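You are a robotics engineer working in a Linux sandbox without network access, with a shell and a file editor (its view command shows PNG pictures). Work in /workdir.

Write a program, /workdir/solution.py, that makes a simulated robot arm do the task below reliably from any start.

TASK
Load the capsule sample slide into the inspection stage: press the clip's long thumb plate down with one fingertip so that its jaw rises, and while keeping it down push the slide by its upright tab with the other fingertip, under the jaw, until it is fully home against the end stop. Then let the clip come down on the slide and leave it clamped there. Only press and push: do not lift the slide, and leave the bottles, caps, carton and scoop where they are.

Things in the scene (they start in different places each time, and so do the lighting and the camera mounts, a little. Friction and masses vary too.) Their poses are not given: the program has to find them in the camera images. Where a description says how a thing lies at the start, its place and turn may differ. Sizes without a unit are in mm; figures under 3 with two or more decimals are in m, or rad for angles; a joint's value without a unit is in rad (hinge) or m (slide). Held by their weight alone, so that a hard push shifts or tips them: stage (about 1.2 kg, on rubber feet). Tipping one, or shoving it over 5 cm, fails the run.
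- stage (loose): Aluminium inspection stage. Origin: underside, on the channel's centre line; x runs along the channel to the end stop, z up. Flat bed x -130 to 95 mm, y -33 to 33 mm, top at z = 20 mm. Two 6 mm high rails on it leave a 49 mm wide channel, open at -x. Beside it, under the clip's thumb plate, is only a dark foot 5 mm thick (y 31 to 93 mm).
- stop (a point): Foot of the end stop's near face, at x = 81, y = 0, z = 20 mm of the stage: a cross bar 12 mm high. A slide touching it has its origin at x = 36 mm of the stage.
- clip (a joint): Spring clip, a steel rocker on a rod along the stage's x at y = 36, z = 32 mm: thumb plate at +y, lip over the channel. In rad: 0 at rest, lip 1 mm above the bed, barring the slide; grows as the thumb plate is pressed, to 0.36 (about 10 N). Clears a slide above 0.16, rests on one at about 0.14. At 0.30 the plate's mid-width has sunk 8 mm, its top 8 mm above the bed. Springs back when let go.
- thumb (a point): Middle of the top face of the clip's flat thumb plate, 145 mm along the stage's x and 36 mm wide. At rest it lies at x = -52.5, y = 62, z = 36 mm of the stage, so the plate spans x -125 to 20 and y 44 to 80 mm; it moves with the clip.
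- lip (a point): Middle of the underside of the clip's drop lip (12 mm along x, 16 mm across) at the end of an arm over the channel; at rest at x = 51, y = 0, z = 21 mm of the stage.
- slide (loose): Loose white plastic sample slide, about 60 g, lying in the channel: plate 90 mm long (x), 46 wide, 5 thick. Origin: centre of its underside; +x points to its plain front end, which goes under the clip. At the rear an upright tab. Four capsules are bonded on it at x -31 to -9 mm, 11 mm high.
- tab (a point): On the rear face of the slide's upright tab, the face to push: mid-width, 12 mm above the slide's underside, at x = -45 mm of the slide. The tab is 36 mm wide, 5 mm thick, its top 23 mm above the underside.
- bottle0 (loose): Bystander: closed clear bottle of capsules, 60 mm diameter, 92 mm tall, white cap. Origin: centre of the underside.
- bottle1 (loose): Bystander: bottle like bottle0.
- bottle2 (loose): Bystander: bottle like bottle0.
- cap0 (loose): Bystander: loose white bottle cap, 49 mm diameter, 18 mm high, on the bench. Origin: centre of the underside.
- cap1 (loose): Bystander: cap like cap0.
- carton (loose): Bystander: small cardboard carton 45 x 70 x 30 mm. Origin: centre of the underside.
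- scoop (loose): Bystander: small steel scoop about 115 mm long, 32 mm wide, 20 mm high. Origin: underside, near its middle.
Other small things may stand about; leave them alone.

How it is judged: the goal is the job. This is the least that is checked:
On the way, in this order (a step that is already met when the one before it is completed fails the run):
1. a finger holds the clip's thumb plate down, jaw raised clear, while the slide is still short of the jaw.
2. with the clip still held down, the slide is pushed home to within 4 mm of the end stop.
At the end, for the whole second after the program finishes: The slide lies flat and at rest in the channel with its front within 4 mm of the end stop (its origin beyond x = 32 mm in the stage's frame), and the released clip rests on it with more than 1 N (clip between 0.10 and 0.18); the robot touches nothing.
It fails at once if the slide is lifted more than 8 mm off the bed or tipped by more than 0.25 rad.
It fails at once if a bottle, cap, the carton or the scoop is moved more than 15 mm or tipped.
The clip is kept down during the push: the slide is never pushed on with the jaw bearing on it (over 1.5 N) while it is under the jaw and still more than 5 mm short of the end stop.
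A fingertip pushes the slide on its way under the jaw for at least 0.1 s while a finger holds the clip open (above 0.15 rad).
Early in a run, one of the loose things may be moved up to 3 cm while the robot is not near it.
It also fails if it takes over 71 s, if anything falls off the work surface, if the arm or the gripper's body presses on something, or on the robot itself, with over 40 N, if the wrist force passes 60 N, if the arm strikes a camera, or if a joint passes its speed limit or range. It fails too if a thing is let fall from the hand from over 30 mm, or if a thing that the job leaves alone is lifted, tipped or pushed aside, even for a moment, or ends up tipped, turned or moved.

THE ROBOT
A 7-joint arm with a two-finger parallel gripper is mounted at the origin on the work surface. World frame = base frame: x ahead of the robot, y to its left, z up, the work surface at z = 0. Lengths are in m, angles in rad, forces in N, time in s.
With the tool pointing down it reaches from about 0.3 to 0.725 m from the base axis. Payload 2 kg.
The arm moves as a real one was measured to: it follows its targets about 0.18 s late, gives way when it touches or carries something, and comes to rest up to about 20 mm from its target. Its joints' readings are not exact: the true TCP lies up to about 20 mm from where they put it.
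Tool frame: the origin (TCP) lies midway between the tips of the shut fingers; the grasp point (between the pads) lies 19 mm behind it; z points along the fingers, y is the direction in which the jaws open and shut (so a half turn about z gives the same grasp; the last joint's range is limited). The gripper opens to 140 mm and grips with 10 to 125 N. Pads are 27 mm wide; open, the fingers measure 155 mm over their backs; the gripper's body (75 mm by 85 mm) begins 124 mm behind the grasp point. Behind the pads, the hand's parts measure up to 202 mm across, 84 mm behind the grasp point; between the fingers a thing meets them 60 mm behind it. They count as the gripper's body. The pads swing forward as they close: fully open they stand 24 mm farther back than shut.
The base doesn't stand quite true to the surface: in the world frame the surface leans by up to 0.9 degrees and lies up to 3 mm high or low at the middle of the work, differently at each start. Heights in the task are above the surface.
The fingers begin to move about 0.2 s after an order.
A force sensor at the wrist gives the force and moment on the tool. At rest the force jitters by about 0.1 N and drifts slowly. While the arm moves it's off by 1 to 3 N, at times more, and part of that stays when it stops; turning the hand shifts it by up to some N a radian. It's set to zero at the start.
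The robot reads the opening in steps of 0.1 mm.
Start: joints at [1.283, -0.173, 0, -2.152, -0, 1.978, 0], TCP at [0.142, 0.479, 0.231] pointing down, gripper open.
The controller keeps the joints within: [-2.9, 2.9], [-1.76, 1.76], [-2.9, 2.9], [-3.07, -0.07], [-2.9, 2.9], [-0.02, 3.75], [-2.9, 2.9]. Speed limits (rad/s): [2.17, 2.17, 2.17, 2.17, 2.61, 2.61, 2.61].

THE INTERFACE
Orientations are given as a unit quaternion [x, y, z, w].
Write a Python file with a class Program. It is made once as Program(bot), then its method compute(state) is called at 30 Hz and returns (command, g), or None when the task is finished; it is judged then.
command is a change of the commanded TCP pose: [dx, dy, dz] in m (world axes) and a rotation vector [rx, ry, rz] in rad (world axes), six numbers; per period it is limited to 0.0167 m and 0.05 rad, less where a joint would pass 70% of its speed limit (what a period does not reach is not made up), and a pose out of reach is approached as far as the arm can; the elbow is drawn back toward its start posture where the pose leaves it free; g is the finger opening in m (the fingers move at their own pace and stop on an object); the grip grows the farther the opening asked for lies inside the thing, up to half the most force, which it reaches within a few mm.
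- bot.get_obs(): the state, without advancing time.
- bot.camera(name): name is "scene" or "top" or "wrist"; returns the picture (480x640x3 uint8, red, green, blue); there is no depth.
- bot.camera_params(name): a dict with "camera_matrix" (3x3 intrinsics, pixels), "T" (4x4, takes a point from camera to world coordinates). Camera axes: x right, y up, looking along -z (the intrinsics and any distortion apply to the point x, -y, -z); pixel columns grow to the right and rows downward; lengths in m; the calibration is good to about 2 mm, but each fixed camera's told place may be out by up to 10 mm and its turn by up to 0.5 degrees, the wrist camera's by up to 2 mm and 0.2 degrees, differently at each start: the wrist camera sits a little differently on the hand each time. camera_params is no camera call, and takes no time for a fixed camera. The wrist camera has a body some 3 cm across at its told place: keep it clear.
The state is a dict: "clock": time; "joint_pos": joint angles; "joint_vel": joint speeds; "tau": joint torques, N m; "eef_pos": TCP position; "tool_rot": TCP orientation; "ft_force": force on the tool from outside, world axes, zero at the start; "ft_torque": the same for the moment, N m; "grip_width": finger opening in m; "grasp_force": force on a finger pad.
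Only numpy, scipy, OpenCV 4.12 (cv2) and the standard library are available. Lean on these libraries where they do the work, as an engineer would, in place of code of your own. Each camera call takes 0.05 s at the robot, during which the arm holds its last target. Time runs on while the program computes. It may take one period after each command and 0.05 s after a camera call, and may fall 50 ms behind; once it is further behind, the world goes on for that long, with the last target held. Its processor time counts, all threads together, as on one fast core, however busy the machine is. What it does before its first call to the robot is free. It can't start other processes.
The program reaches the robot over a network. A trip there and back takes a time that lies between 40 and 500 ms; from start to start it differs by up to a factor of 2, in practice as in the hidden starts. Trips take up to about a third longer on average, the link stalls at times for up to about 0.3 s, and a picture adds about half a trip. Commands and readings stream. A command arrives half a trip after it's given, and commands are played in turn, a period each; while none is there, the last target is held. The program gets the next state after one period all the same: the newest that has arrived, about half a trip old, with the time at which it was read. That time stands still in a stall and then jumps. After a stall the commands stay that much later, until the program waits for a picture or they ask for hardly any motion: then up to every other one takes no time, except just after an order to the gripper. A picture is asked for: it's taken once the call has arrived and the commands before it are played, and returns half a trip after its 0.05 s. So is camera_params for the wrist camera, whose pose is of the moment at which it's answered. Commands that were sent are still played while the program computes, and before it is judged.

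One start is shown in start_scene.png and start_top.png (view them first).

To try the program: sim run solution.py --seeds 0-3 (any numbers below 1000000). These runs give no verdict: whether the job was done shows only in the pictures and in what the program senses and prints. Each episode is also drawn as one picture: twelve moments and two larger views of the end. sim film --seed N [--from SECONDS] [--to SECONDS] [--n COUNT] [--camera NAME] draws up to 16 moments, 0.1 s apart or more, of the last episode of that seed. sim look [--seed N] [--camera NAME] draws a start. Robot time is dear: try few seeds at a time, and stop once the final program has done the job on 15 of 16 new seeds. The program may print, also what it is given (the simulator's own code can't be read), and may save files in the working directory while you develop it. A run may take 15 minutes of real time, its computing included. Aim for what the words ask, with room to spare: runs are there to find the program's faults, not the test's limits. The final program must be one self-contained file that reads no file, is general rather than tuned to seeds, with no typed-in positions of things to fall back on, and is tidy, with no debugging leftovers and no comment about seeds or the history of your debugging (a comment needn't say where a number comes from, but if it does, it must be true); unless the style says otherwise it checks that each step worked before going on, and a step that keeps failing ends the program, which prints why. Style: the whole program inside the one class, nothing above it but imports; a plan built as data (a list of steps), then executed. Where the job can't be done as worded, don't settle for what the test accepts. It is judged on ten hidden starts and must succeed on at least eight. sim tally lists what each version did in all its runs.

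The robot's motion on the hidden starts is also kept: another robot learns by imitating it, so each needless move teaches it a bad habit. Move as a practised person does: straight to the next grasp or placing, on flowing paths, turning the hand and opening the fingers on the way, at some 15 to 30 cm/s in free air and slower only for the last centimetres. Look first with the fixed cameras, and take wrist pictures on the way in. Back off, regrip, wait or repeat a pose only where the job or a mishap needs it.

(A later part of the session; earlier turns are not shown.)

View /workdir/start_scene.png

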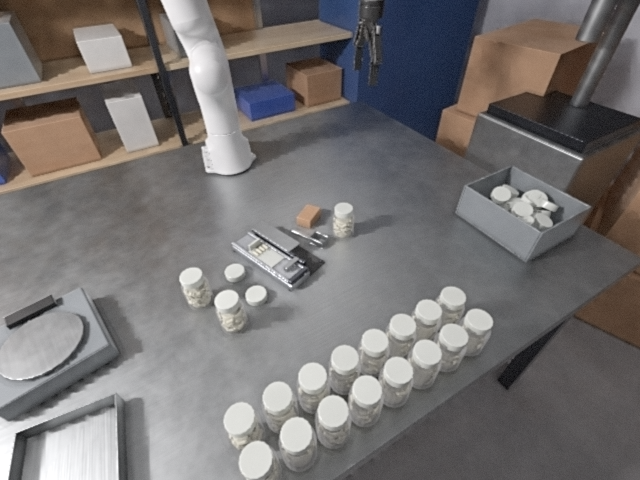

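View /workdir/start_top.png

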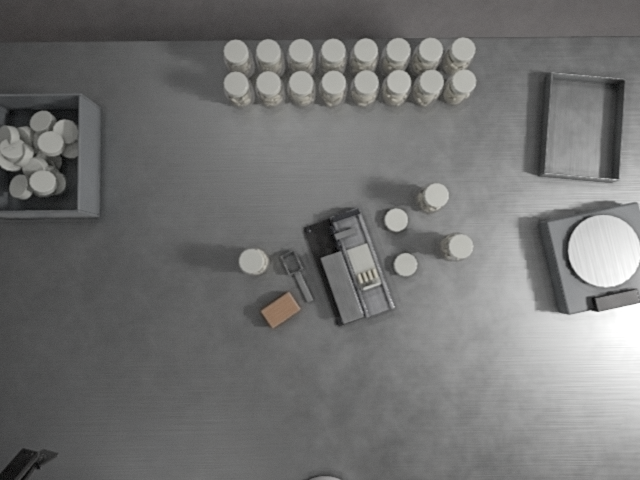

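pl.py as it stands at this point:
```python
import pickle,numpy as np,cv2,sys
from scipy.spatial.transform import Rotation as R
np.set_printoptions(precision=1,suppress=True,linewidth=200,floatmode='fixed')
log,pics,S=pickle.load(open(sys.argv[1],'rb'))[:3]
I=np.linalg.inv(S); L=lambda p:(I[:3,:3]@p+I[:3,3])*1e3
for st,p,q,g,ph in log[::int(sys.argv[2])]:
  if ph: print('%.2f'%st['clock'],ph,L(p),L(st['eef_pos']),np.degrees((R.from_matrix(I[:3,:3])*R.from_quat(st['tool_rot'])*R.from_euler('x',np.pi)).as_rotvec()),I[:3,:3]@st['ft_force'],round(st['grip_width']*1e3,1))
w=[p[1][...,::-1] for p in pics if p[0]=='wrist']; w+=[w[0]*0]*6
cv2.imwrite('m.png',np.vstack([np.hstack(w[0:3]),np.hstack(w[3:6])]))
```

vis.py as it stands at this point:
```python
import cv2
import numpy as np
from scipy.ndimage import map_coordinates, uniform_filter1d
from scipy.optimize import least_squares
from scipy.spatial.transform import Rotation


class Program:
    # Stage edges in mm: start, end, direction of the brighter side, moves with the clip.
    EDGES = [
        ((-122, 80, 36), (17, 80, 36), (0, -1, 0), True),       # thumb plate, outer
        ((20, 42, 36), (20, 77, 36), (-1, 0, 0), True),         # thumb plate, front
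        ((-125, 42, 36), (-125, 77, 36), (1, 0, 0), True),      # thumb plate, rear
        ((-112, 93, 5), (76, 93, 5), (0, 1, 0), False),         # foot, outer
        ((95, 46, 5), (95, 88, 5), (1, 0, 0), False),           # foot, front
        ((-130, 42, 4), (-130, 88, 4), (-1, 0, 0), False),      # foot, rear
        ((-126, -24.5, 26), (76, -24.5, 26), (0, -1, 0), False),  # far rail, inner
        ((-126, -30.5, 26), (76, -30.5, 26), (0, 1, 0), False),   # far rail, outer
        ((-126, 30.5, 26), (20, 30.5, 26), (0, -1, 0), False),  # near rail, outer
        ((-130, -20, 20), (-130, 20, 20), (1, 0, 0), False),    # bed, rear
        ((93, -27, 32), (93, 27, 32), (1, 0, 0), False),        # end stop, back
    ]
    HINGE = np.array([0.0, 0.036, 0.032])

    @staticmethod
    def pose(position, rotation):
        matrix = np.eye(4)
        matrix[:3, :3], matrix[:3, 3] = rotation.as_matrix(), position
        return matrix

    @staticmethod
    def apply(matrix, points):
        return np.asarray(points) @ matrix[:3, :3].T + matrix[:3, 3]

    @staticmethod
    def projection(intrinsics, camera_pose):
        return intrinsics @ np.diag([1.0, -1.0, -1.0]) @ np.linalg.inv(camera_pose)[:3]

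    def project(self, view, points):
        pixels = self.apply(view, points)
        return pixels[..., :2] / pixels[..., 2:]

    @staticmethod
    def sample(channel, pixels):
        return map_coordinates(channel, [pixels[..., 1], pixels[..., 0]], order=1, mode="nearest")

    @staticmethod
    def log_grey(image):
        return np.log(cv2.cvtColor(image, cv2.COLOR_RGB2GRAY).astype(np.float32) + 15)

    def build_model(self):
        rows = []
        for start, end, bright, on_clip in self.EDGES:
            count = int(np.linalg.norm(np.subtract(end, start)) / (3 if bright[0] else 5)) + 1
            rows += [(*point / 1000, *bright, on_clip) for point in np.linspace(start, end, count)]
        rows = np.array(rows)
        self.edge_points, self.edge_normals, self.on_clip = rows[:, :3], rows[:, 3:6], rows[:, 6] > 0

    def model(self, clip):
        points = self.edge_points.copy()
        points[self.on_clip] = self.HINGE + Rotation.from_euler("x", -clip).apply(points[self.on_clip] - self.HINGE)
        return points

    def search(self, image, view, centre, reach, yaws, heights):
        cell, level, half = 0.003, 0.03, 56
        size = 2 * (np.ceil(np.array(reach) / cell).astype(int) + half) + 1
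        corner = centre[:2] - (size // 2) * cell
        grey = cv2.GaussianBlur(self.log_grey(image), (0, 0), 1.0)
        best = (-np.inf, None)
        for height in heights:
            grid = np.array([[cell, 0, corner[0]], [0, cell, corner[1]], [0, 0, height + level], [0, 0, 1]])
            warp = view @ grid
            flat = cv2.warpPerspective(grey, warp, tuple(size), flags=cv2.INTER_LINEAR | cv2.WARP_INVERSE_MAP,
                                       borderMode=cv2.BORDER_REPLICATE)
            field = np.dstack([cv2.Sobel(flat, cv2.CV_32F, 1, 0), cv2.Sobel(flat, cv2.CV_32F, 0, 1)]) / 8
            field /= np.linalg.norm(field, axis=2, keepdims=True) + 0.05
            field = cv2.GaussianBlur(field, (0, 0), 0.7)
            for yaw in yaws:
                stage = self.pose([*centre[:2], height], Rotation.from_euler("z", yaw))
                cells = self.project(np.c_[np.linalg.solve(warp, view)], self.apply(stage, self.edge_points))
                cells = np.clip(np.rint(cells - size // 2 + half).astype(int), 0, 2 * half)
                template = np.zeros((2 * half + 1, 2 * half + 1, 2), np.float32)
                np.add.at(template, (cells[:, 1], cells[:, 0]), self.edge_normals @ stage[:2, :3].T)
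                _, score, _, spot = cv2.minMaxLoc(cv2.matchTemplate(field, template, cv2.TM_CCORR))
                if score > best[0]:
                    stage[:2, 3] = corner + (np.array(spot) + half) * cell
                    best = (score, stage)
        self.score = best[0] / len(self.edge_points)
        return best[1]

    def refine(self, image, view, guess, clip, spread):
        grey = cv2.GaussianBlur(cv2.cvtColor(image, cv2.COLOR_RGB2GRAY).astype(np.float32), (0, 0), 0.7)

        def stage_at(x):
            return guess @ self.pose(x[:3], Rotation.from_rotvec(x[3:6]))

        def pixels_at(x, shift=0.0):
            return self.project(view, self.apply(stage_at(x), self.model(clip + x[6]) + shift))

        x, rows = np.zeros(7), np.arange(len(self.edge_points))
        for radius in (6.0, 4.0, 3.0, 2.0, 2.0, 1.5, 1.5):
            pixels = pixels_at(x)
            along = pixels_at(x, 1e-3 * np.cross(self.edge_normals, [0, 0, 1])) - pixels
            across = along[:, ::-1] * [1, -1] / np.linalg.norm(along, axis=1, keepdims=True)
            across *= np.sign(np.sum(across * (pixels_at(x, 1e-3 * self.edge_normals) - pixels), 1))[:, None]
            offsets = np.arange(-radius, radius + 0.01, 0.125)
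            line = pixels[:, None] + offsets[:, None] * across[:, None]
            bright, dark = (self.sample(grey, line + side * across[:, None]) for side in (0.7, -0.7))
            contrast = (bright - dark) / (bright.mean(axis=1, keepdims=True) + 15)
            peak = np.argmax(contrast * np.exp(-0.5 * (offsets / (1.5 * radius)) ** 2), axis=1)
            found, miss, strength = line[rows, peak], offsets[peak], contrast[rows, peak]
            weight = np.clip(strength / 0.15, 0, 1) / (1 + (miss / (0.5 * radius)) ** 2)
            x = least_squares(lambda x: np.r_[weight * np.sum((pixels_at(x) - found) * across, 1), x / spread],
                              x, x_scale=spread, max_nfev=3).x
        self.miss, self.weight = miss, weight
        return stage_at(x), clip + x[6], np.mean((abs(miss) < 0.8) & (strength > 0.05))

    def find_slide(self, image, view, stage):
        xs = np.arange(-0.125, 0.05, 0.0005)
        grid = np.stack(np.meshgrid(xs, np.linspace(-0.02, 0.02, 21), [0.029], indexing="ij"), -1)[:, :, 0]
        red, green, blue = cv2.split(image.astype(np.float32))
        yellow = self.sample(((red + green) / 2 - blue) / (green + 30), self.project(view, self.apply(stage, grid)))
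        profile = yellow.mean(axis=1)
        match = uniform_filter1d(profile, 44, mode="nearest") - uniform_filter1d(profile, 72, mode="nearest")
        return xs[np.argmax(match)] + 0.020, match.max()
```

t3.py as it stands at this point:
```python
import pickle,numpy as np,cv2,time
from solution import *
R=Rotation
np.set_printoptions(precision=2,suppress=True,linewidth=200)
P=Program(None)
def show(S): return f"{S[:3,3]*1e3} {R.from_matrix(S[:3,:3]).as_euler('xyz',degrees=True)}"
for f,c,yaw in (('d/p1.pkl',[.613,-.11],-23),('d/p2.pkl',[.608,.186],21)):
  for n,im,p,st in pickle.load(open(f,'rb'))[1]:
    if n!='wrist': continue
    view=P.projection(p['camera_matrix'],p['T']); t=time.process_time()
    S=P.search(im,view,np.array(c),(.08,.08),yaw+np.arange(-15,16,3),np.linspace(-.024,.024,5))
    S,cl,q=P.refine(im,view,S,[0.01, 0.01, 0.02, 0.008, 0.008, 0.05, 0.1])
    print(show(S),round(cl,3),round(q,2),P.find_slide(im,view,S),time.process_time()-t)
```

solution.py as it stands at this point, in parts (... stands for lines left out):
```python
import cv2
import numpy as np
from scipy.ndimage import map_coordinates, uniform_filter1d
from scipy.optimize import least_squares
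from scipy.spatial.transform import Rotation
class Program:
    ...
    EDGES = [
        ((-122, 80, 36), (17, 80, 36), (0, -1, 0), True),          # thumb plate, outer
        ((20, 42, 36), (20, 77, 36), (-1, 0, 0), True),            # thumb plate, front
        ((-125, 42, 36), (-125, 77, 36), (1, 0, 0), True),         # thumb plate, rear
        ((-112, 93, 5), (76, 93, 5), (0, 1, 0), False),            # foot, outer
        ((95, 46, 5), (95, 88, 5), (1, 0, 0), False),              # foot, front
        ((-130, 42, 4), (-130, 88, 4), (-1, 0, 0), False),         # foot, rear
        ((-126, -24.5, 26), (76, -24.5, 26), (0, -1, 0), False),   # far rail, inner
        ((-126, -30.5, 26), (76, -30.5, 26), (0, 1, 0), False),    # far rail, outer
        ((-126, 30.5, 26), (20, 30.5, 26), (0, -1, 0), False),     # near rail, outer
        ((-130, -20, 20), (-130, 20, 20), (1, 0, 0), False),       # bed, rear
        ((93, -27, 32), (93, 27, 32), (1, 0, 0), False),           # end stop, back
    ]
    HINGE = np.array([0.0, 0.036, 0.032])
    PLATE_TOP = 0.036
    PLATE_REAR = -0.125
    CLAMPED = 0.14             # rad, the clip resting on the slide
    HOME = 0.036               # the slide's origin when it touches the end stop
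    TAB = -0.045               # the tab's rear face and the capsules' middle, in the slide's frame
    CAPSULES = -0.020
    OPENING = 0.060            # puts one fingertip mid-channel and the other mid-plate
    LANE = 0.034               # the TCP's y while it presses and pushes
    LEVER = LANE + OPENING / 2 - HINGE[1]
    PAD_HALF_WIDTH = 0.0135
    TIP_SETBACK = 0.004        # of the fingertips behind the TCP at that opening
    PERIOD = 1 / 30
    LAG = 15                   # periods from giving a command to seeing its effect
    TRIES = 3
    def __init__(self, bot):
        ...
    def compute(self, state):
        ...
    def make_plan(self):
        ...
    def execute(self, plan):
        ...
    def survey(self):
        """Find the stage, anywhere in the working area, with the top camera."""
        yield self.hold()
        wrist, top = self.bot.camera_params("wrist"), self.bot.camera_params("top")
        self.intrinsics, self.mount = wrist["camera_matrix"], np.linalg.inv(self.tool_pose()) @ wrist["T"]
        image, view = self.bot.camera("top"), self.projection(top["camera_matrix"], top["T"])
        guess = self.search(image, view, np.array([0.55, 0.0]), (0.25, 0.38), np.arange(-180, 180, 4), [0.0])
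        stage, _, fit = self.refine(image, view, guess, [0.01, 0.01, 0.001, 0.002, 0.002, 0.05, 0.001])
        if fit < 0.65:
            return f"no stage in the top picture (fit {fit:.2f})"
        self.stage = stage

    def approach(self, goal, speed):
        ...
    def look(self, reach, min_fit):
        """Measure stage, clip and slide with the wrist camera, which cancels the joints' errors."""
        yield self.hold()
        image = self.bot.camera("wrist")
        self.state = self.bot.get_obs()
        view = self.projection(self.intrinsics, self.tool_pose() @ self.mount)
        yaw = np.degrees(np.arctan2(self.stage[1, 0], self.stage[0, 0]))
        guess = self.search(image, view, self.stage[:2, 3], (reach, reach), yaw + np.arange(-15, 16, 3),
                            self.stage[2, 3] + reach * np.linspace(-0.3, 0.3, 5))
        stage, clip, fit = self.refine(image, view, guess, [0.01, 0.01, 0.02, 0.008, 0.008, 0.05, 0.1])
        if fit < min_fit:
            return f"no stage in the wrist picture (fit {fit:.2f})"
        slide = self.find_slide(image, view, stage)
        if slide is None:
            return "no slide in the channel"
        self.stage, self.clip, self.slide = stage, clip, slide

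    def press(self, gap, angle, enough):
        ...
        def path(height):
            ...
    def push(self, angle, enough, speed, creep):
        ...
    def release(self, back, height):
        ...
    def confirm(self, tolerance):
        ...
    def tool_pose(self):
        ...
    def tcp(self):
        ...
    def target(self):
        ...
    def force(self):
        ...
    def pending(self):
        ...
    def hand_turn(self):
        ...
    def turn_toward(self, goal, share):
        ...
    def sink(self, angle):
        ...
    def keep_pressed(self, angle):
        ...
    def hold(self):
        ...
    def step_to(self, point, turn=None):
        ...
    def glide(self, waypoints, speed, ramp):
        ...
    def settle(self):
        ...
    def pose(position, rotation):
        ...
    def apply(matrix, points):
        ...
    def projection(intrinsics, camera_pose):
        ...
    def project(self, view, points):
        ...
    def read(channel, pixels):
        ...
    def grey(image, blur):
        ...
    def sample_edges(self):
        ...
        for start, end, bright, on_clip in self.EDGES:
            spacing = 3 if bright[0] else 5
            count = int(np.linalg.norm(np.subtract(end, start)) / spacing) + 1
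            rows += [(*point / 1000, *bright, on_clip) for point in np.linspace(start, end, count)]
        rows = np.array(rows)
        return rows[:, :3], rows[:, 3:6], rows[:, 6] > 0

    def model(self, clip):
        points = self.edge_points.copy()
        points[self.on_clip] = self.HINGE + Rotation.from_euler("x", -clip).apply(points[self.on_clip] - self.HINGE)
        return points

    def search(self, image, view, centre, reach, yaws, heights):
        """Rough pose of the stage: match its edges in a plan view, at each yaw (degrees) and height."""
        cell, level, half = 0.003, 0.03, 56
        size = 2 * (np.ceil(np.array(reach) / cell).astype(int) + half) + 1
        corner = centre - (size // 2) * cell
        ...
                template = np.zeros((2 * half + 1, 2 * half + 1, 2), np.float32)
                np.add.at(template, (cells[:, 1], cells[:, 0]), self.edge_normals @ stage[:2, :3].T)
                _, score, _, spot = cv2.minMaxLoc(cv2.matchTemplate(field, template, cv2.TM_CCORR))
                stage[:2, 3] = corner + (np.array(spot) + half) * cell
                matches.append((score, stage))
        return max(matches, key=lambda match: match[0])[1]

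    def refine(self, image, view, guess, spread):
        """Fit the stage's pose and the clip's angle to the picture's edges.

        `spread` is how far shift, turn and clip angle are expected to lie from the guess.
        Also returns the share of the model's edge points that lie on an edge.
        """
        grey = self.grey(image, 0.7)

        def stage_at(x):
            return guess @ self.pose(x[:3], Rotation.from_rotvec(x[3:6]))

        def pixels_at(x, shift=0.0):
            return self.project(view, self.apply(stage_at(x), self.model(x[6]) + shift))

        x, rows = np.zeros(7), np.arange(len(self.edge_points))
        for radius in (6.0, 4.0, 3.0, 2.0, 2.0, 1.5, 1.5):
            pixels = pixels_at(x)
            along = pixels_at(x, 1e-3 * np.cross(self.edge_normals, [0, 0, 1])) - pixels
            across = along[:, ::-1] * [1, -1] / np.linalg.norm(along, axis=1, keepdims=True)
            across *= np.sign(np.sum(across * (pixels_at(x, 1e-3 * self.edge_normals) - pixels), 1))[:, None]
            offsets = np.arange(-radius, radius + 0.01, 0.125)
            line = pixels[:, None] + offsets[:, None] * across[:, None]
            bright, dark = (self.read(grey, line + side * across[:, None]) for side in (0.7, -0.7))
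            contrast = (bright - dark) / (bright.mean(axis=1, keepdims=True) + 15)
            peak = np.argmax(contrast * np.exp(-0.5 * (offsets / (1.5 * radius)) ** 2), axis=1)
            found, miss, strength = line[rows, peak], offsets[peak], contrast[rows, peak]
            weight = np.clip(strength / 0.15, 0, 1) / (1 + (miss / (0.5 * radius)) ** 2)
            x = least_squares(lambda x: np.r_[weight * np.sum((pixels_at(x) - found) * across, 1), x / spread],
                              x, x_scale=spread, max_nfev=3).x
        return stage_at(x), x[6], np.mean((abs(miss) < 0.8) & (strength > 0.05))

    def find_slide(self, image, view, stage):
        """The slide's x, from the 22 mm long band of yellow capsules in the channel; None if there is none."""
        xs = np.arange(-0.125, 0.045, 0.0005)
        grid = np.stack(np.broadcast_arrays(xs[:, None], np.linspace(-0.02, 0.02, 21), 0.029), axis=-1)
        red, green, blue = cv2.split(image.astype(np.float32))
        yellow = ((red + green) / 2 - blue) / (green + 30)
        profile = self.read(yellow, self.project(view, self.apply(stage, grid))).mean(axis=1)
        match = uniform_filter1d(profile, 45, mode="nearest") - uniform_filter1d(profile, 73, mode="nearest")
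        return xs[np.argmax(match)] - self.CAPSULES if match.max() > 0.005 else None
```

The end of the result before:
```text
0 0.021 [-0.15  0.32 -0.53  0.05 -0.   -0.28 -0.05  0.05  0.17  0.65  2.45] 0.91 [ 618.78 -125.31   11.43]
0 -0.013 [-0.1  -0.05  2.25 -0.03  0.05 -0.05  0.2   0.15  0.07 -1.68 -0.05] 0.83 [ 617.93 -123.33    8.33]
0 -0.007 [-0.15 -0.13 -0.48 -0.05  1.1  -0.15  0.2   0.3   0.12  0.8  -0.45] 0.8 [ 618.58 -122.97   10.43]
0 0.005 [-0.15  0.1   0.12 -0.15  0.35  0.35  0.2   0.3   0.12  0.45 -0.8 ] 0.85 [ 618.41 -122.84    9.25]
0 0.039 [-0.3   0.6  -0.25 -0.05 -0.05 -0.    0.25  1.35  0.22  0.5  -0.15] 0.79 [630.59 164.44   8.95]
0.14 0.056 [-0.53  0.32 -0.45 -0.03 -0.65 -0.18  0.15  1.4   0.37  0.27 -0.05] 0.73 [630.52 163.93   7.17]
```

```bash
cd /workdir; python3 - <<'E'
s=open('solution.py').read()
def rep(a,b):
    global s
    assert a in s,a
    s=s.replace(a,b)
rep("((-126, -30.5, 26), (76, -30.5, 26), (0, 1, 0), False),    #","((-126, -30, 26), (76, -30, 26), (0, 1, 0), False),        #")
rep("stage, _, fit = self.refine(image, view, guess, [0.01, 0.01, 0.001, 0.002, 0.002, 0.05, 0.001])","stage, fit = self.refine(image, view, guess, 0.0, [0.01, 0.01, 0.001, 0.002, 0.002, 0.05])")
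rep('''        guess = self.search(image, view, self.stage[:2, 3], (reach, reach), yaw + np.arange(-15, 16, 3),
                            self.stage[2, 3] + reach * np.linspace(-0.3, 0.3, 5))
        stage, clip, fit = self.refine(image, view, guess, [0.01, 0.01, 0.02, 0.008, 0.008, 0.05, 0.1])
''','''        guess = self.search(image, view, self.stage[:2, 3], (reach, reach), yaw + np.arange(-15, 16, 3),
                            self.stage[2, 3] + reach * np.linspace(-0.3, 0.3, 5))
        spread = [0.01, 0.01, 0.02, 0.008, 0.008, 0.05]
        clip = self.find_clip(image, view, self.refine(image, view, guess, 0.0, spread)[0])
        stage, fit = self.refine(image, view, guess, self.CLAMPED * (clip > self.CLAMPED / 2), spread)
''')
rep('''    def model(self, clip):
        points = self.edge_points.copy()
        points[self.on_clip] = self.HINGE + Rotation.from_euler("x", -clip).apply(points[self.on_clip] - self.HINGE)
        return points
''','''    def swung(self, points, clip):
        """Where points of the clip lie at a clip angle."""
        return self.HINGE + (points - self.HINGE) @ Rotation.from_euler("x", clip).as_matrix()
''')
rep('''guess, spread):
        """Fit the stage's pose and the clip's angle to the picture's edges.

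        `spread` is how far shift, turn and clip angle are''','''guess, clip, spread):
        """Fit the stage's pose to the picture's edges.

        `spread` is how far its shift and turn are''')
rep('''        grey = self.grey(image, 0.7)

''','''        grey = self.grey(image, 0.7)
        points = np.where(self.on_clip[:, None], self.swung(self.edge_points, clip), self.edge_points)

''')
rep("x[3:6]))","x[3:]))")
rep("self.model(x[6]) + shift","points + shift")
rep("np.zeros(7), np.arange(len(self.edge_points))","np.zeros(6), np.arange(len(points))")
rep("return stage_at(x), x[6], ","return stage_at(x), ")
rep('''    def find_slide(''','''    def find_clip(self, image, view, stage):
        """The clip's angle, from the slant of the thumb plate's front edge."""
        grey = self.grey(image, 0.7)
        xs, angles = np.arange(0.016, 0.024, 0.0001), np.arange(-0.04, 0.37, 0.01)
        grid = np.stack(np.broadcast_arrays(xs[:, None], np.linspace(0.040, 0.072, 33), self.PLATE_TOP), axis=-1)
        sharpness = []
        for angle in angles:
            profile = self.read(grey, self.project(view, self.apply(stage, self.swung(grid, angle)))).mean(axis=1)
            sharpness.append(np.max(profile[:-12] - profile[12:]))
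        return angles[np.argmax(sharpness)]

    def find_slide(''')
open('solution.py','w').write(s)
s=open('wrap.txt').read()
rep("def refine(s,im,view,guess,spread):","def refine(s,im,view,guess,clip,spread):")
rep("r=super().refine(im,view,guess,spread); s.fit=r[2]; s.pics.append(","r=super().refine(im,view,guess,clip,spread); s.fit=r[1]; s.pics=[p for p in s.pics if p[1] is not im]; s.pics.append(")
open('wrap.txt','w').write(s)
s=open('t3.py').read()
rep("S,cl,q=P.refine(im,view,S,[0.01, 0.01, 0.02, 0.008, 0.008, 0.05, 0.1])","S,q=P.refine(im,view,S,0,[0.01, 0.01, 0.02, 0.008, 0.008, 0.05]); cl=P.find_clip(im,view,S)")
open('t3.py','w').write(s)
E
python3 t3.py; cat solution.py wrap.txt > dev.py; sim run dev.py --seeds 2-3
```

```text
[ 618.67 -125.31   11.8 ] [ -0.13  -0.62 -22.96] 0.01 0.9 -0.01449999999999992 0.15538823000000013
[ 617.6  -123.34    9.13] [ -0.21  -0.79 -22.81] -0.03 0.83 -0.012999999999999918 0.1500307999999999
[ 618.34 -123.01   10.93] [ -0.11  -0.69 -22.83] 0.04 0.81 -0.013999999999999919 0.14625211999999999
[ 618.49 -122.14    9.73] [ -0.06  -0.45 -22.63] 0.06 0.42 -0.013999999999999919 0.14636931000000009
[ 618.31 -122.94    9.68] [ -0.08  -0.67 -22.73] 0.04 0.84 -0.013999999999999919 0.14779045000000002
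[630.63 164.5    8.68] [-0.36 -0.19 20.02] 0.06 0.87 -0.030999999999999934 0.14436501999999996
[629.4  166.12   7.6 ] [-0.05 -0.15 20.14] -0.04 0.32 -0.030999999999999934 0.14571328000000006
[628.85 166.55   5.42] [ 0.24 -0.02 20.18] 0.16 0.26 -0.030999999999999934 0.14524570000000003
[629.63 166.63   2.99] [ 0.06 -0.06 20.24] 0.36 0.2 -0.029499999999999933 0.1461772800000003
[628.95 165.42   2.61] [ 0.7   0.3  20.22] 0.2 0.44 0.03750000000000013 0.14573893999999976
[630.61 163.98   6.71] [ 0.   -0.21 20.01] 0.17 0.7 0.03500000000000013 0.1458465699999998
seed 2: ran (14.43 s, 0.81 s of it while the program computed)
  peaks (forces smoothed over 0.04 s; joint_speed as a share of its limit): {'wrist_N': 9.96, 'joint_speed': 0.21}
  printed:
    survey 0.0 0.0 [568.8 -15.6   0.8] [  0.    0.  -19.4] fit 0.83 slide None clip None
    locate 5.2 5.6 [573.2 -25.7   7.2] [  0.2  -0.7 -19.5] fit 0.89 slide -0.021499999999999925 clip 0.06000000000000002
    press 5.6 8.0 tcp [-95.2  32.6  26.2] F [-2.1 -1.7  7.8] touch 0.03244672721382002
    push 8.0 10.4 tcp [-26.3  39.7  22.8] F [-6.   2.8  5.4] touch 0.03244672721382002
    inspect 12.2 12.7 [573.  -25.1   6.4] [  0.3  -0.7 -19.4] fit 0.79 slide 0.03500000000000013 clip 0.16000000000000003
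    Loaded: slide at 35.0 mm, clip at 0.16 rad.
    d/r_568_-15.pkl
seed 3: ran (15.22 s, 0.76 s of it while the program computed)
  peaks (forces smoothed over 0.04 s; joint_speed as a share of its limit): {'wrist_N': 12.94, 'joint_speed': 0.24}
  printed:
    survey 0.0 0.0 [ 6.276e+02 -4.520e+01  4.000e-01] [0.  0.  3.9] fit 0.88 slide None clip None
    locate 5.5 5.9 [636.9 -50.    6.6] [ 0. -1.  3.] fit 0.86 slide -0.03849999999999994 clip 0.030000000000000006
    press 5.9 8.3 tcp [-113.3   33.5   24.7] F [-2.7 -0.5  7.5] touch 0.030975283512435392
    push 8.3 11.2 tcp [-25.3  36.1  23.2] F [-7.   3.3  7.8] touch 0.030975283512435392
    inspect 13.1 13.5 [636.5 -49.6   6.3] [-0.3 -1.2  3.2] fit 0.71 slide 0.03500000000000013 clip 0.16000000000000003
    Loaded: slide at 35.0 mm, clip at 0.16 rad.
    d/r_627_-45.pkl
seed 2 drawn, picture: /workdir/pics/film_5_2.png
seed 3 drawn, picture: /workdir/pics/film_5_3.png
2 run
```

```bash
cd /workdir; python3 pl.py d/r_568_-15.pkl 3 | tail -n +36;  python3 pl.py d/r_627_-45.pkl 3 | tail -n +44
```

View /workdir/pics/film_5_2.png

```text
4.47 approach [-70.9  42.4 129.3] [-77.1  36.7 127.6] [-1.0  0.9  1.4] [0.0 0.2 0.4] 139.9
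4.57 approach [-70.9  42.4 129.3] [-77.1  36.8 127.7] [-1.0  0.9  1.4] [0.2 0.2 0.3] 139.9
4.65 approach [-70.9  42.4 129.3] [-77.0  36.6 127.7] [-1.0  0.9  1.3] [ 0.4 -0.0  0.3] 139.9
4.78 approach [-70.9  42.4 129.3] [-76.9  36.4 127.8] [-1.0  0.9  1.3] [0.5 0.1 0.2] 139.9
4.85 approach [-70.9  42.4 129.3] [-76.8  36.4 127.8] [-1.0  0.9  1.3] [0.3 0.1 0.2] 139.9
4.97 approach [-70.9  42.4 129.3] [-76.8  36.4 127.9] [-1.0  0.9  1.3] [ 0.2 -0.1  0.2] 139.9
5.08 approach [-70.9  42.4 129.3] [-76.8  36.4 127.9] [-1.0  0.9  1.3] [0.3 0.1 0.2] 139.9
5.16 approach [-70.9  42.4 129.3] [-76.8  36.4 128.0] [-1.0  0.9  1.3] [0.2 0.0 0.3] 139.9
5.88 press [-71.0  42.4 127.6] [-76.6  36.2 128.2] [-1.0  0.8  1.2] [ 0.1 -0.1  0.4] 139.9
5.97 press [-71.8  42.1 120.9] [-76.6  36.2 128.2] [-1.0  0.8  1.2] [ 0.1 -0.1  0.3] 139.9
6.08 press [-75.3  40.9 109.3] [-76.6  36.2 128.2] [-1.0  0.8  1.2] [ 0.2 -0.1  0.5] 139.9
6.17 press [-82.3  38.3  93.6] [-76.6  36.3 128.2] [-1.0  0.8  1.2] [ 0.1 -0.0  0.5] 139.9
6.28 press [-89.4  35.7  77.8] [-76.6  36.3 128.0] [-1.0  0.8  1.2] [ 0.1 -0.5  0.4] 139.9
6.38 press [-93.1  34.3  65.4] [-75.3  37.0 126.4] [-0.9  0.7  1.2] [0.1 0.2 0.5] 117.7
6.47 press [-94.0  34.0  56.4] [-74.6  37.4 120.1] [-0.9  0.5  1.1] [0.6 0.6 1.4] 92.7
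6.58 press [-94.0  34.0  49.8] [-77.1  36.6 107.6] [-0.8  0.3  1.1] [ 1.1  0.1 -0.3] 67.6
6.67 press [-94.0  34.1  44.9] [-82.4  34.6  92.3] [-0.9  0.3  1.2] [-0.4 -1.1 -0.9] 60.0
6.77 press [-94.1  34.5  41.3] [-89.1  32.1  75.7] [-1.0  0.4  1.2] [ 0.7  0.6 -0.9] 60.0
6.87 press [-94.2  35.0  37.8] [-93.9  30.3  62.7] [-1.0  0.5  1.2] [-0.1  0.0  0.1] 60.0
6.96 press [-94.0  35.5  34.3] [-95.8  29.6  54.6] [-1.0  0.5  1.1] [-0.3 -0.1 -0.3] 60.0
7.08 press [-93.7  36.0  30.8] [-96.2  29.5  48.2] [-1.0  0.5  1.0] [-0.1 -0.3 -0.5] 60.0
7.16 press [-93.5  36.5  27.3] [-96.0  29.8  45.2] [-1.0  0.5  1.0] [ 0.2 -0.1  0.3] 60.0
7.27 press [-93.3  37.0  23.8] [-95.6  30.4  42.0] [-1.0  0.4  1.0] [-0.2 -0.6  0.7] 60.0
7.36 press [-93.1  37.4  20.3] [-95.5  30.9  39.4] [-0.9  0.4  1.0] [-0.4  0.1  0.3] 60.0
7.45 press [-92.9  37.7  16.8] [-95.4  31.5  36.6] [-0.9  0.4  1.0] [ 0.0 -0.4  0.1] 60.0
7.58 press [-92.8  37.9  13.3] [-95.1  32.2  32.4] [-0.9  0.3  1.0] [-0.8 -0.7  3.1] 60.0
7.64 press [-92.8  37.9  13.5] [-95.2  32.4  30.9] [-0.9  0.4  1.0] [-1.1 -1.2  4.0] 60.0
7.76 press [-92.8  37.9  13.5] [-95.2  32.5  29.6] [-0.9  0.4  0.9] [-1.9 -1.6  4.8] 60.0
7.88 press [-92.8  38.0  13.2] [-95.2  32.6  28.3] [-0.9  0.4  0.9] [-2.1 -2.1  6.2] 60.0
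7.96 press [-92.8  38.2  12.8] [-95.2  32.7  26.9] [-0.8  0.3  0.9] [-2.4 -2.2  7.4] 60.0
8.06 push [-91.2  38.3  12.4] [-95.2  32.6  25.7] [-0.8  0.3  0.9] [-2.3 -2.0  8.2] 60.0
8.18 push [-87.0  38.5  12.1] [-95.2  32.6  25.6] [-0.8  0.4  0.9] [-2.3 -2.2  8.2] 60.0
8.27 push [-82.0  38.6  11.8] [-95.2  32.6  25.6] [-0.8  0.4  0.9] [-2.5 -2.1  8.4] 60.0
8.38 push [-77.0  38.7  11.5] [-95.2  32.6  25.6] [-0.8  0.4  0.9] [-2.5 -2.3  8.4] 60.0
8.47 push [-72.0  38.8  11.2] [-95.2  32.6  25.5] [-0.8  0.4  0.9] [-2.5 -2.0  8.4] 60.0
8.57 push [-67.0  38.9  11.0] [-95.2  32.5  25.3] [-0.8  0.4  0.8] [-3.1 -1.7  8.5] 60.0
8.68 push [-62.0  39.1  10.9] [-95.0  32.5  24.8] [-0.7  0.4  0.7] [-4.4 -1.1  9.3] 60.0
8.77 push [-57.0  39.2  10.9] [-93.7  33.2  24.5] [-0.7  0.4  0.6] [-4.7 -0.8  7.9] 60.0
8.87 push [-52.0  39.0  10.9] [-90.1  34.9  24.4] [-0.6  0.3  0.5] [-4.7 -0.1  8.1] 60.0
8.97 push [-47.0  38.7  11.0] [-85.5  36.4  23.7] [-0.5  0.2  0.4] [-4.9  0.2  6.9] 60.0
9.07 push [-42.0  38.3  11.5] [-80.3  37.8  22.6] [-0.4  0.2  0.2] [-6.1  0.0  7.9] 60.0
9.16 push [-37.0  37.8  12.2] [-76.4  38.6  21.7] [-0.4  0.1  0.1] [-5.5 -0.1  7.2] 60.0
9.27 push [-32.0  37.2  13.0] [-71.1  39.5  20.9] [-0.4 -0.0 -0.1] [-5.7  0.6  6.9] 60.0
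9.34 push [-27.0  36.6  13.9] [-67.2  40.1  20.6] [-0.3 -0.1 -0.1] [-5.8  1.4  7.9] 60.0
9.47 push [-22.3  36.0  14.8] [-59.7  40.7  20.2] [-0.2 -0.4 -0.2] [-5.5  1.3  7.0] 60.0
9.57 push [-18.9  35.4  15.6] [-54.0  41.0  20.2] [-0.1 -0.5 -0.2] [-5.3  0.9  6.3] 60.0
9.62 push [-16.3  34.7  16.4] [-51.7  41.0  20.2] [-0.1 -0.6 -0.2] [-5.6  1.3  6.0] 60.0
9.77 push [-14.4  34.1  17.0] [-43.1  41.1  20.9] [-0.0 -0.7 -0.2] [-5.0  1.6  5.6] 60.0
9.88 push [-13.2  33.5  17.4] [-37.1  40.9  21.6] [-0.0 -0.8 -0.2] [-5.0  2.1  5.3] 60.0
9.95 push [-12.0  32.9  17.7] [-33.6  40.6  21.9] [-0.0 -0.8 -0.2] [-4.6  1.6  5.6] 60.0
10.07 push [-10.8  32.4  18.0] [-29.9  40.2  22.1] [-0.0 -0.8 -0.2] [-4.9  1.8  6.1] 60.0
10.18 push [-9.6 31.9 18.3] [-27.3  39.9  22.5] [-0.0 -0.7 -0.2] [-4.7  2.0  5.5] 60.0
10.26 push [-8.4 31.4 18.5] [-26.3  39.7  22.7] [-0.0 -0.6 -0.3] [-5.7  2.1  5.7] 60.0
10.36 push [-7.2 30.9 18.8] [-26.3  39.7  22.8] [-0.1 -0.4 -0.3] [-5.8  2.3  5.5] 60.0
10.47 release [-9.5 30.9 19.0] [-26.3  39.6  22.9] [-0.1 -0.3 -0.3] [-6.5  2.5  5.3] 60.0
10.57 release [-15.3  30.9  19.5] [-26.2  39.6  23.0] [-0.1 -0.2 -0.3] [-6.8  2.7  5.4] 60.0
10.67 release [-24.4  30.9  20.3] [-26.2  39.5  23.1] [-0.0 -0.1 -0.3] [-7.0  3.1  5.3] 60.0
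10.77 release [-36.4  31.0  21.6] [-26.1  39.5  23.2] [-0.0  0.0 -0.3] [-7.3  3.1  5.5] 60.0
10.87 release [-46.2  31.1  25.6] [-26.2  39.5  23.2] [-0.0  0.1 -0.4] [-7.3  3.0  5.6] 60.0
10.96 release [-52.9  31.3  32.7] [-26.2  39.5  23.2] [-0.0  0.1 -0.4] [-6.7  2.3  5.5] 60.0
11.07 release [-56.5  31.7  43.0] [-26.4  39.6  23.1] [-0.0  0.2 -0.3] [-5.4  1.4  5.8] 60.0
11.18 release [-58.0  32.1  55.5] [-26.9  39.6  22.9] [-0.0  0.2 -0.3] [-0.1  2.0  4.9] 60.0
11.27 release [-59.5  32.5  68.1] [-27.1  39.8  24.0] [ 0.1 -0.0 -0.3] [2.1 1.6 4.6] 60.0
11.36 release [-60.9  33.0  80.7] [-27.7  40.0  26.8] [ 0.3 -0.5 -0.3] [3.4 0.6 3.2] 60.0
11.47 release [-62.3  33.4  92.9] [-36.9  37.8  28.5] [ 0.3 -0.2 -0.2] [-0.2 -0.4 -0.3] 60.0
11.57 release [-63.4  33.7 102.0] [-43.3  37.0  31.5] [ 0.3 -0.2 -0.0] [-0.4 -0.5 -1.3] 60.0
11.67 release [-64.0  33.9 107.7] [-46.9  37.4  39.9] [ 0.4 -0.2  0.2] [-0.3 -0.1 -1.6] 60.0
11.78 release [-64.3  34.0 110.0] [-49.1  38.1  53.8] [ 0.5 -0.3  0.3] [ 0.3 -0.1  0.1] 60.0
11.88 release [-64.3  34.0 110.0] [-51.2  38.4  67.9] [ 0.6 -0.3  0.4] [ 0.5 -0.5  0.3] 60.0
11.97 release [-64.3  34.0 110.0] [-53.4  38.6  80.4] [ 0.7 -0.4  0.5] [-0.1  0.5  1.1] 60.0
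12.07 release [-64.3  34.0 110.0] [-55.6  38.7  92.1] [ 0.8 -0.5  0.6] [0.2 0.1 0.3] 60.0
12.18 release [-64.3  34.0 110.0] [-57.1  38.8 101.0] [ 0.9 -0.6  0.7] [-0.0  0.1  0.1] 60.0
12.27 confirm [-64.3  34.0 110.0] [-57.7  38.9 105.0] [ 1.0 -0.7  0.7] [ 0.3 -0.6  0.6] 60.0
5.28 approach [-72.3  38.3 130.1] [-78.3  38.0 127.4] [-0.3  1.2  0.7] [-0.1 -0.1 -0.7] 139.9
5.39 approach [-72.3  38.3 130.1] [-78.2  38.3 127.3] [-0.2  1.2  0.7] [-0.1 -0.1 -0.4] 139.9
5.49 locate [-72.3  38.3 130.1] [-78.2  38.5 127.3] [-0.2  1.2  0.7] [ 0.0 -0.2 -0.6] 139.9
6.17 press [-72.6  38.3 126.8] [-78.0  39.0 127.1] [0.0 1.2 0.7] [ 0.1 -0.0 -0.4] 139.9
6.26 press [-75.0  38.0 118.4] [-77.9  39.1 127.1] [0.0 1.2 0.7] [ 0.2 -0.0 -0.3] 139.9
6.37 press [-82.8  37.1 105.1] [-77.9  39.1 127.1] [0.0 1.2 0.7] [ 0.1 -0.1 -0.4] 139.9
6.47 press [-95.2  35.8  89.1] [-77.9  39.1 127.1] [0.0 1.2 0.7] [ 0.1 -0.2 -0.3] 139.9
6.56 press [-105.7   34.6   73.9] [-78.0  39.2 127.0] [0.0 1.2 0.7] [ 0.2 -0.0 -0.3] 135.9
6.67 press [-110.4   34.1   62.6] [-77.6  38.7 124.6] [0.0 1.1 0.6] [0.6 0.4 0.8] 107.2
6.78 press [-111.0   34.0   54.3] [-79.5  37.6 116.0] [-0.0  0.9  0.5] [1.7 0.5 1.0] 82.2
6.88 press [-111.0   34.0   48.2] [-86.7  36.0 100.8] [-0.1  0.8  0.3] [ 0.3 -0.2 -0.3] 60.6
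6.97 press [-111.1   34.1   43.8] [-96.7  34.6  84.5] [-0.1  0.8  0.1] [ 0.3  0.8 -1.0] 60.0
7.08 press [-111.3   34.2   40.3] [-107.4   33.4   67.9] [-0.1  1.0 -0.1] [-0.5 -0.9 -0.8] 60.0
7.17 press [-111.2   34.3   36.8] [-113.1   33.0   57.5] [-0.2  1.0 -0.2] [-1.0 -0.6 -1.3] 60.0
7.28 press [-110.8   34.4   33.3] [-115.0   33.1   51.0] [-0.2  1.0 -0.2] [-0.5 -0.3 -0.9] 60.0
7.32 press [-110.3   34.5   29.8] [-115.1   33.2   49.0] [-0.3  0.9 -0.1] [-0.6 -0.3 -0.7] 60.0
7.47 press [-109.8   34.6   26.3] [-114.8   33.3   43.4] [-0.3  0.8 -0.1] [ 0.2 -0.1 -0.3] 60.0
7.56 press [-109.4   34.7   22.8] [-114.6   33.3   41.0] [-0.3  0.8 -0.1] [ 0.3 -0.6 -0.5] 60.0
7.67 press [-109.0   34.7   19.3] [-114.3   33.2   37.9] [-0.4  0.8 -0.1] [-0.0 -0.5  0.0] 60.0
7.75 press [-108.6   34.9   15.8] [-114.1   33.1   35.9] [-0.4  0.8 -0.1] [-0.2 -0.2 -0.3] 60.0
7.88 press [-108.3   35.0   12.3] [-113.5   33.1   32.1] [-0.4  0.7 -0.0] [-0.1 -0.6  0.2] 60.0
7.98 press [-108.3   35.0   11.3] [-113.3   33.4   29.3] [-0.4  0.8  0.0] [-1.5 -0.5  3.8] 60.0
8.08 press [-108.3   35.0   11.5] [-113.3   33.4   28.3] [-0.4  0.8 -0.0] [-1.7 -0.2  4.7] 60.0
8.18 press [-108.3   35.1   11.2] [-113.3   33.4   27.4] [-0.4  0.8 -0.0] [-2.1 -0.7  5.3] 60.0
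8.28 press [-108.3   35.1   10.9] [-113.3   33.5   25.9] [-0.4  0.8 -0.0] [-2.8 -0.2  6.7] 60.0
8.38 push [-107.4   35.2   10.6] [-113.3   33.4   24.2] [-0.4  0.8 -0.0] [-2.8 -0.9  7.9] 60.0
8.47 push [-104.1   35.2   10.2] [-113.3   33.4   23.8] [-0.3  0.8 -0.0] [-3.0 -0.8  7.9] 60.0
8.57 push [-99.1  35.3  10.0] [-113.3   33.4   23.7] [-0.3  0.8 -0.1] [-2.8 -0.8  7.9] 60.0
8.68 push [-94.1  35.3   9.9] [-113.3   33.5   23.7] [-0.3  0.8 -0.1] [-3.0 -0.7  8.0] 60.0
8.78 push [-89.1  35.4   9.7] [-113.3   33.5   23.7] [-0.2  0.8 -0.1] [-3.1 -0.8  7.9] 60.0
8.86 push [-84.1  35.4   9.5] [-113.3   33.5   23.7] [-0.2  0.8 -0.1] [-3.2 -1.1  7.9] 60.0
8.97 push [-79.1  35.4   9.3] [-113.2   33.5   23.4] [-0.2  0.8 -0.1] [-3.7 -1.3  8.0] 60.0
9.07 push [-74.1  35.5   9.2] [-112.6   33.6   22.9] [-0.1  0.8 -0.1] [-4.7 -0.3  8.6] 60.0
9.18 push [-69.1  35.4   9.4] [-110.0   34.7   22.3] [-0.1  0.7  0.0] [-5.4 -0.2  8.6] 60.0
9.28 push [-64.1  35.2   9.7] [-105.7   36.1   21.7] [-0.1  0.6  0.2] [-6.1  0.2  7.8] 60.0
9.38 push [-59.1  34.8  10.3] [-100.5   37.4   20.8] [-0.2  0.5  0.4] [-6.3  1.2  7.7] 60.0
9.47 push [-54.1  34.3  11.0] [-95.7  38.3  19.8] [-0.2  0.4  0.6] [-6.3  1.0  8.4] 60.0
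9.57 push [-49.1  33.7  12.0] [-91.2  39.2  19.3] [-0.2  0.4  0.7] [-6.1  1.4  7.7] 60.0
9.68 push [-44.1  33.2  12.7] [-85.9  39.7  19.2] [-0.2  0.2  0.8] [-7.1  1.6  9.1] 60.0
9.78 push [-39.1  32.7  13.5] [-81.6  40.0  19.1] [-0.2  0.4  0.9] [-6.5  2.4  6.9] 60.0
9.85 push [-34.1  32.1  14.1] [-78.0  40.0  19.1] [-0.2  0.3  0.9] [-6.6  2.0  8.0] 60.0
9.97 push [-29.1  31.6  14.8] [-71.8  40.0  19.3] [-0.2  0.4  0.9] [-6.0  2.3  6.2] 60.0
10.07 push [-24.1  31.1  15.4] [-66.2  39.9  19.6] [-0.2  0.3  1.0] [-5.5  3.3  6.2] 60.0
10.17 push [-19.2  30.6  15.9] [-61.3  39.7  20.0] [-0.1  0.3  1.0] [-5.9  2.9  6.3] 60.0
10.28 push [-15.6  30.1  16.2] [-55.6  39.4  20.6] [-0.1  0.3  1.0] [-5.5  2.2  6.3] 60.0
10.38 push [-12.9  29.7  16.4] [-50.4  38.9  21.2] [-0.1  0.3  1.0] [-6.0  3.3  6.0] 60.0
10.47 push [-11.1  29.4  16.5] [-45.3  38.4  21.8] [-0.1  0.3  1.0] [-6.1  2.6  5.8] 60.0
10.57 push [-9.7 29.0 16.4] [-40.5  37.9  22.4] [-0.1  0.3  1.0] [-5.6  2.9  6.0] 60.0
10.67 push [-8.5 28.8 16.2] [-35.6  37.3  22.9] [-0.1  0.2  0.9] [-5.6  2.4  5.8] 60.0
10.78 push [-7.3 28.6 16.0] [-31.2  36.7  23.1] [-0.1  0.2  0.9] [-5.7  2.6  5.6] 60.0
10.85 push [-6.1 28.4 15.9] [-28.8  36.4  23.1] [-0.1  0.3  0.9] [-5.4  2.9  6.5] 60.0
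10.98 push [-4.9 28.2 15.8] [-26.2  36.2  23.1] [-0.0  0.3  0.9] [-5.7  2.6  6.5] 60.0
11.06 push [-3.7 28.1 15.7] [-25.3  36.1  23.1] [-0.0  0.4  0.9] [-6.9  2.7  8.0] 60.0
11.18 push [-2.5 27.9 15.6] [-25.3  36.1  23.2] [0.0 0.6 0.8] [-7.1  2.8  7.5] 60.0
11.28 release [-4.9 27.9 15.8] [-25.3  36.0  23.2] [0.1 0.7 0.8] [-7.5  2.8  7.5] 60.0
11.38 release [-10.7  27.9  16.3] [-25.3  36.0  23.3] [0.1 0.8 0.8] [-7.9  2.9  7.8] 60.0
11.48 release [-20.1  27.9  17.0] [-25.3  36.0  23.3] [0.2 1.0 0.8] [-8.6  2.9  7.8] 60.0
11.56 release [-32.5  27.9  18.1] [-25.3  36.0  23.4] [0.2 1.1 0.8] [-8.8  2.9  8.1] 60.0
11.65 release [-43.1  28.1  21.4] [-25.4  36.0  23.4] [0.2 1.2 0.8] [-8.5  3.0  8.3] 60.0
11.77 release [-50.6  28.5  27.9] [-25.4  36.0  23.4] [0.2 1.2 0.8] [-8.6  3.1  8.6] 60.0
11.88 release [-55.0  29.1  37.7] [-25.8  35.9  23.1] [0.3 1.2 0.7] [-4.0  3.2  7.1] 60.0
11.96 release [-56.7  30.0  50.2] [-26.0  35.8  22.8] [0.3 1.1 0.7] [-1.1  3.7  6.3] 60.0
12.07 release [-58.1  30.8  63.0] [-26.3  35.9  22.9] [0.3 0.5 0.7] [1.4 3.6 5.5] 60.0
12.16 release [-59.6  31.7  75.8] [-26.6  36.2  25.4] [ 0.2 -0.3  0.7] [3.8 3.2 4.2] 60.0
12.26 release [-61.0  32.6  88.6] [-32.3  35.2  28.8] [ 0.3 -0.4  0.5] [0.3 0.2 0.8] 60.0
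12.38 release [-62.1  33.3  99.1] [-41.5  31.9  32.3] [ 0.3 -0.2  0.1] [-1.1 -0.1 -1.2] 60.0
12.47 release [-62.9  33.7 106.1] [-44.1  30.6  40.5] [ 0.3 -0.5 -0.0] [-0.8 -1.1 -1.3] 60.0
12.57 release [-63.3  34.0 109.6] [-45.6  31.2  52.9] [ 0.4 -0.6 -0.0] [ 0.3 -0.0 -1.2] 60.0
12.68 release [-63.3  34.0 110.0] [-47.0  31.8  67.2] [ 0.4 -0.7  0.0] [ 0.3  0.3 -0.3] 60.0
12.78 release [-63.3  34.0 110.0] [-48.9  32.7  81.3] [ 0.5 -0.8  0.1] [ 0.1 -0.3 -0.2] 60.0
12.88 release [-63.3  34.0 110.0] [-50.7  33.7  93.4] [ 0.5 -0.9  0.1] [-0.2 -0.3  0.2] 60.0
12.97 release [-63.3  34.0 110.0] [-51.8  34.4 101.9] [ 0.6 -1.0  0.2] [0.3 0.2 0.0] 60.0
13.07 inspect [-63.3  34.0 110.0] [-52.3  34.8 106.2] [ 0.6 -1.1  0.3] [-0.2 -0.5  0.3] 60.0
```

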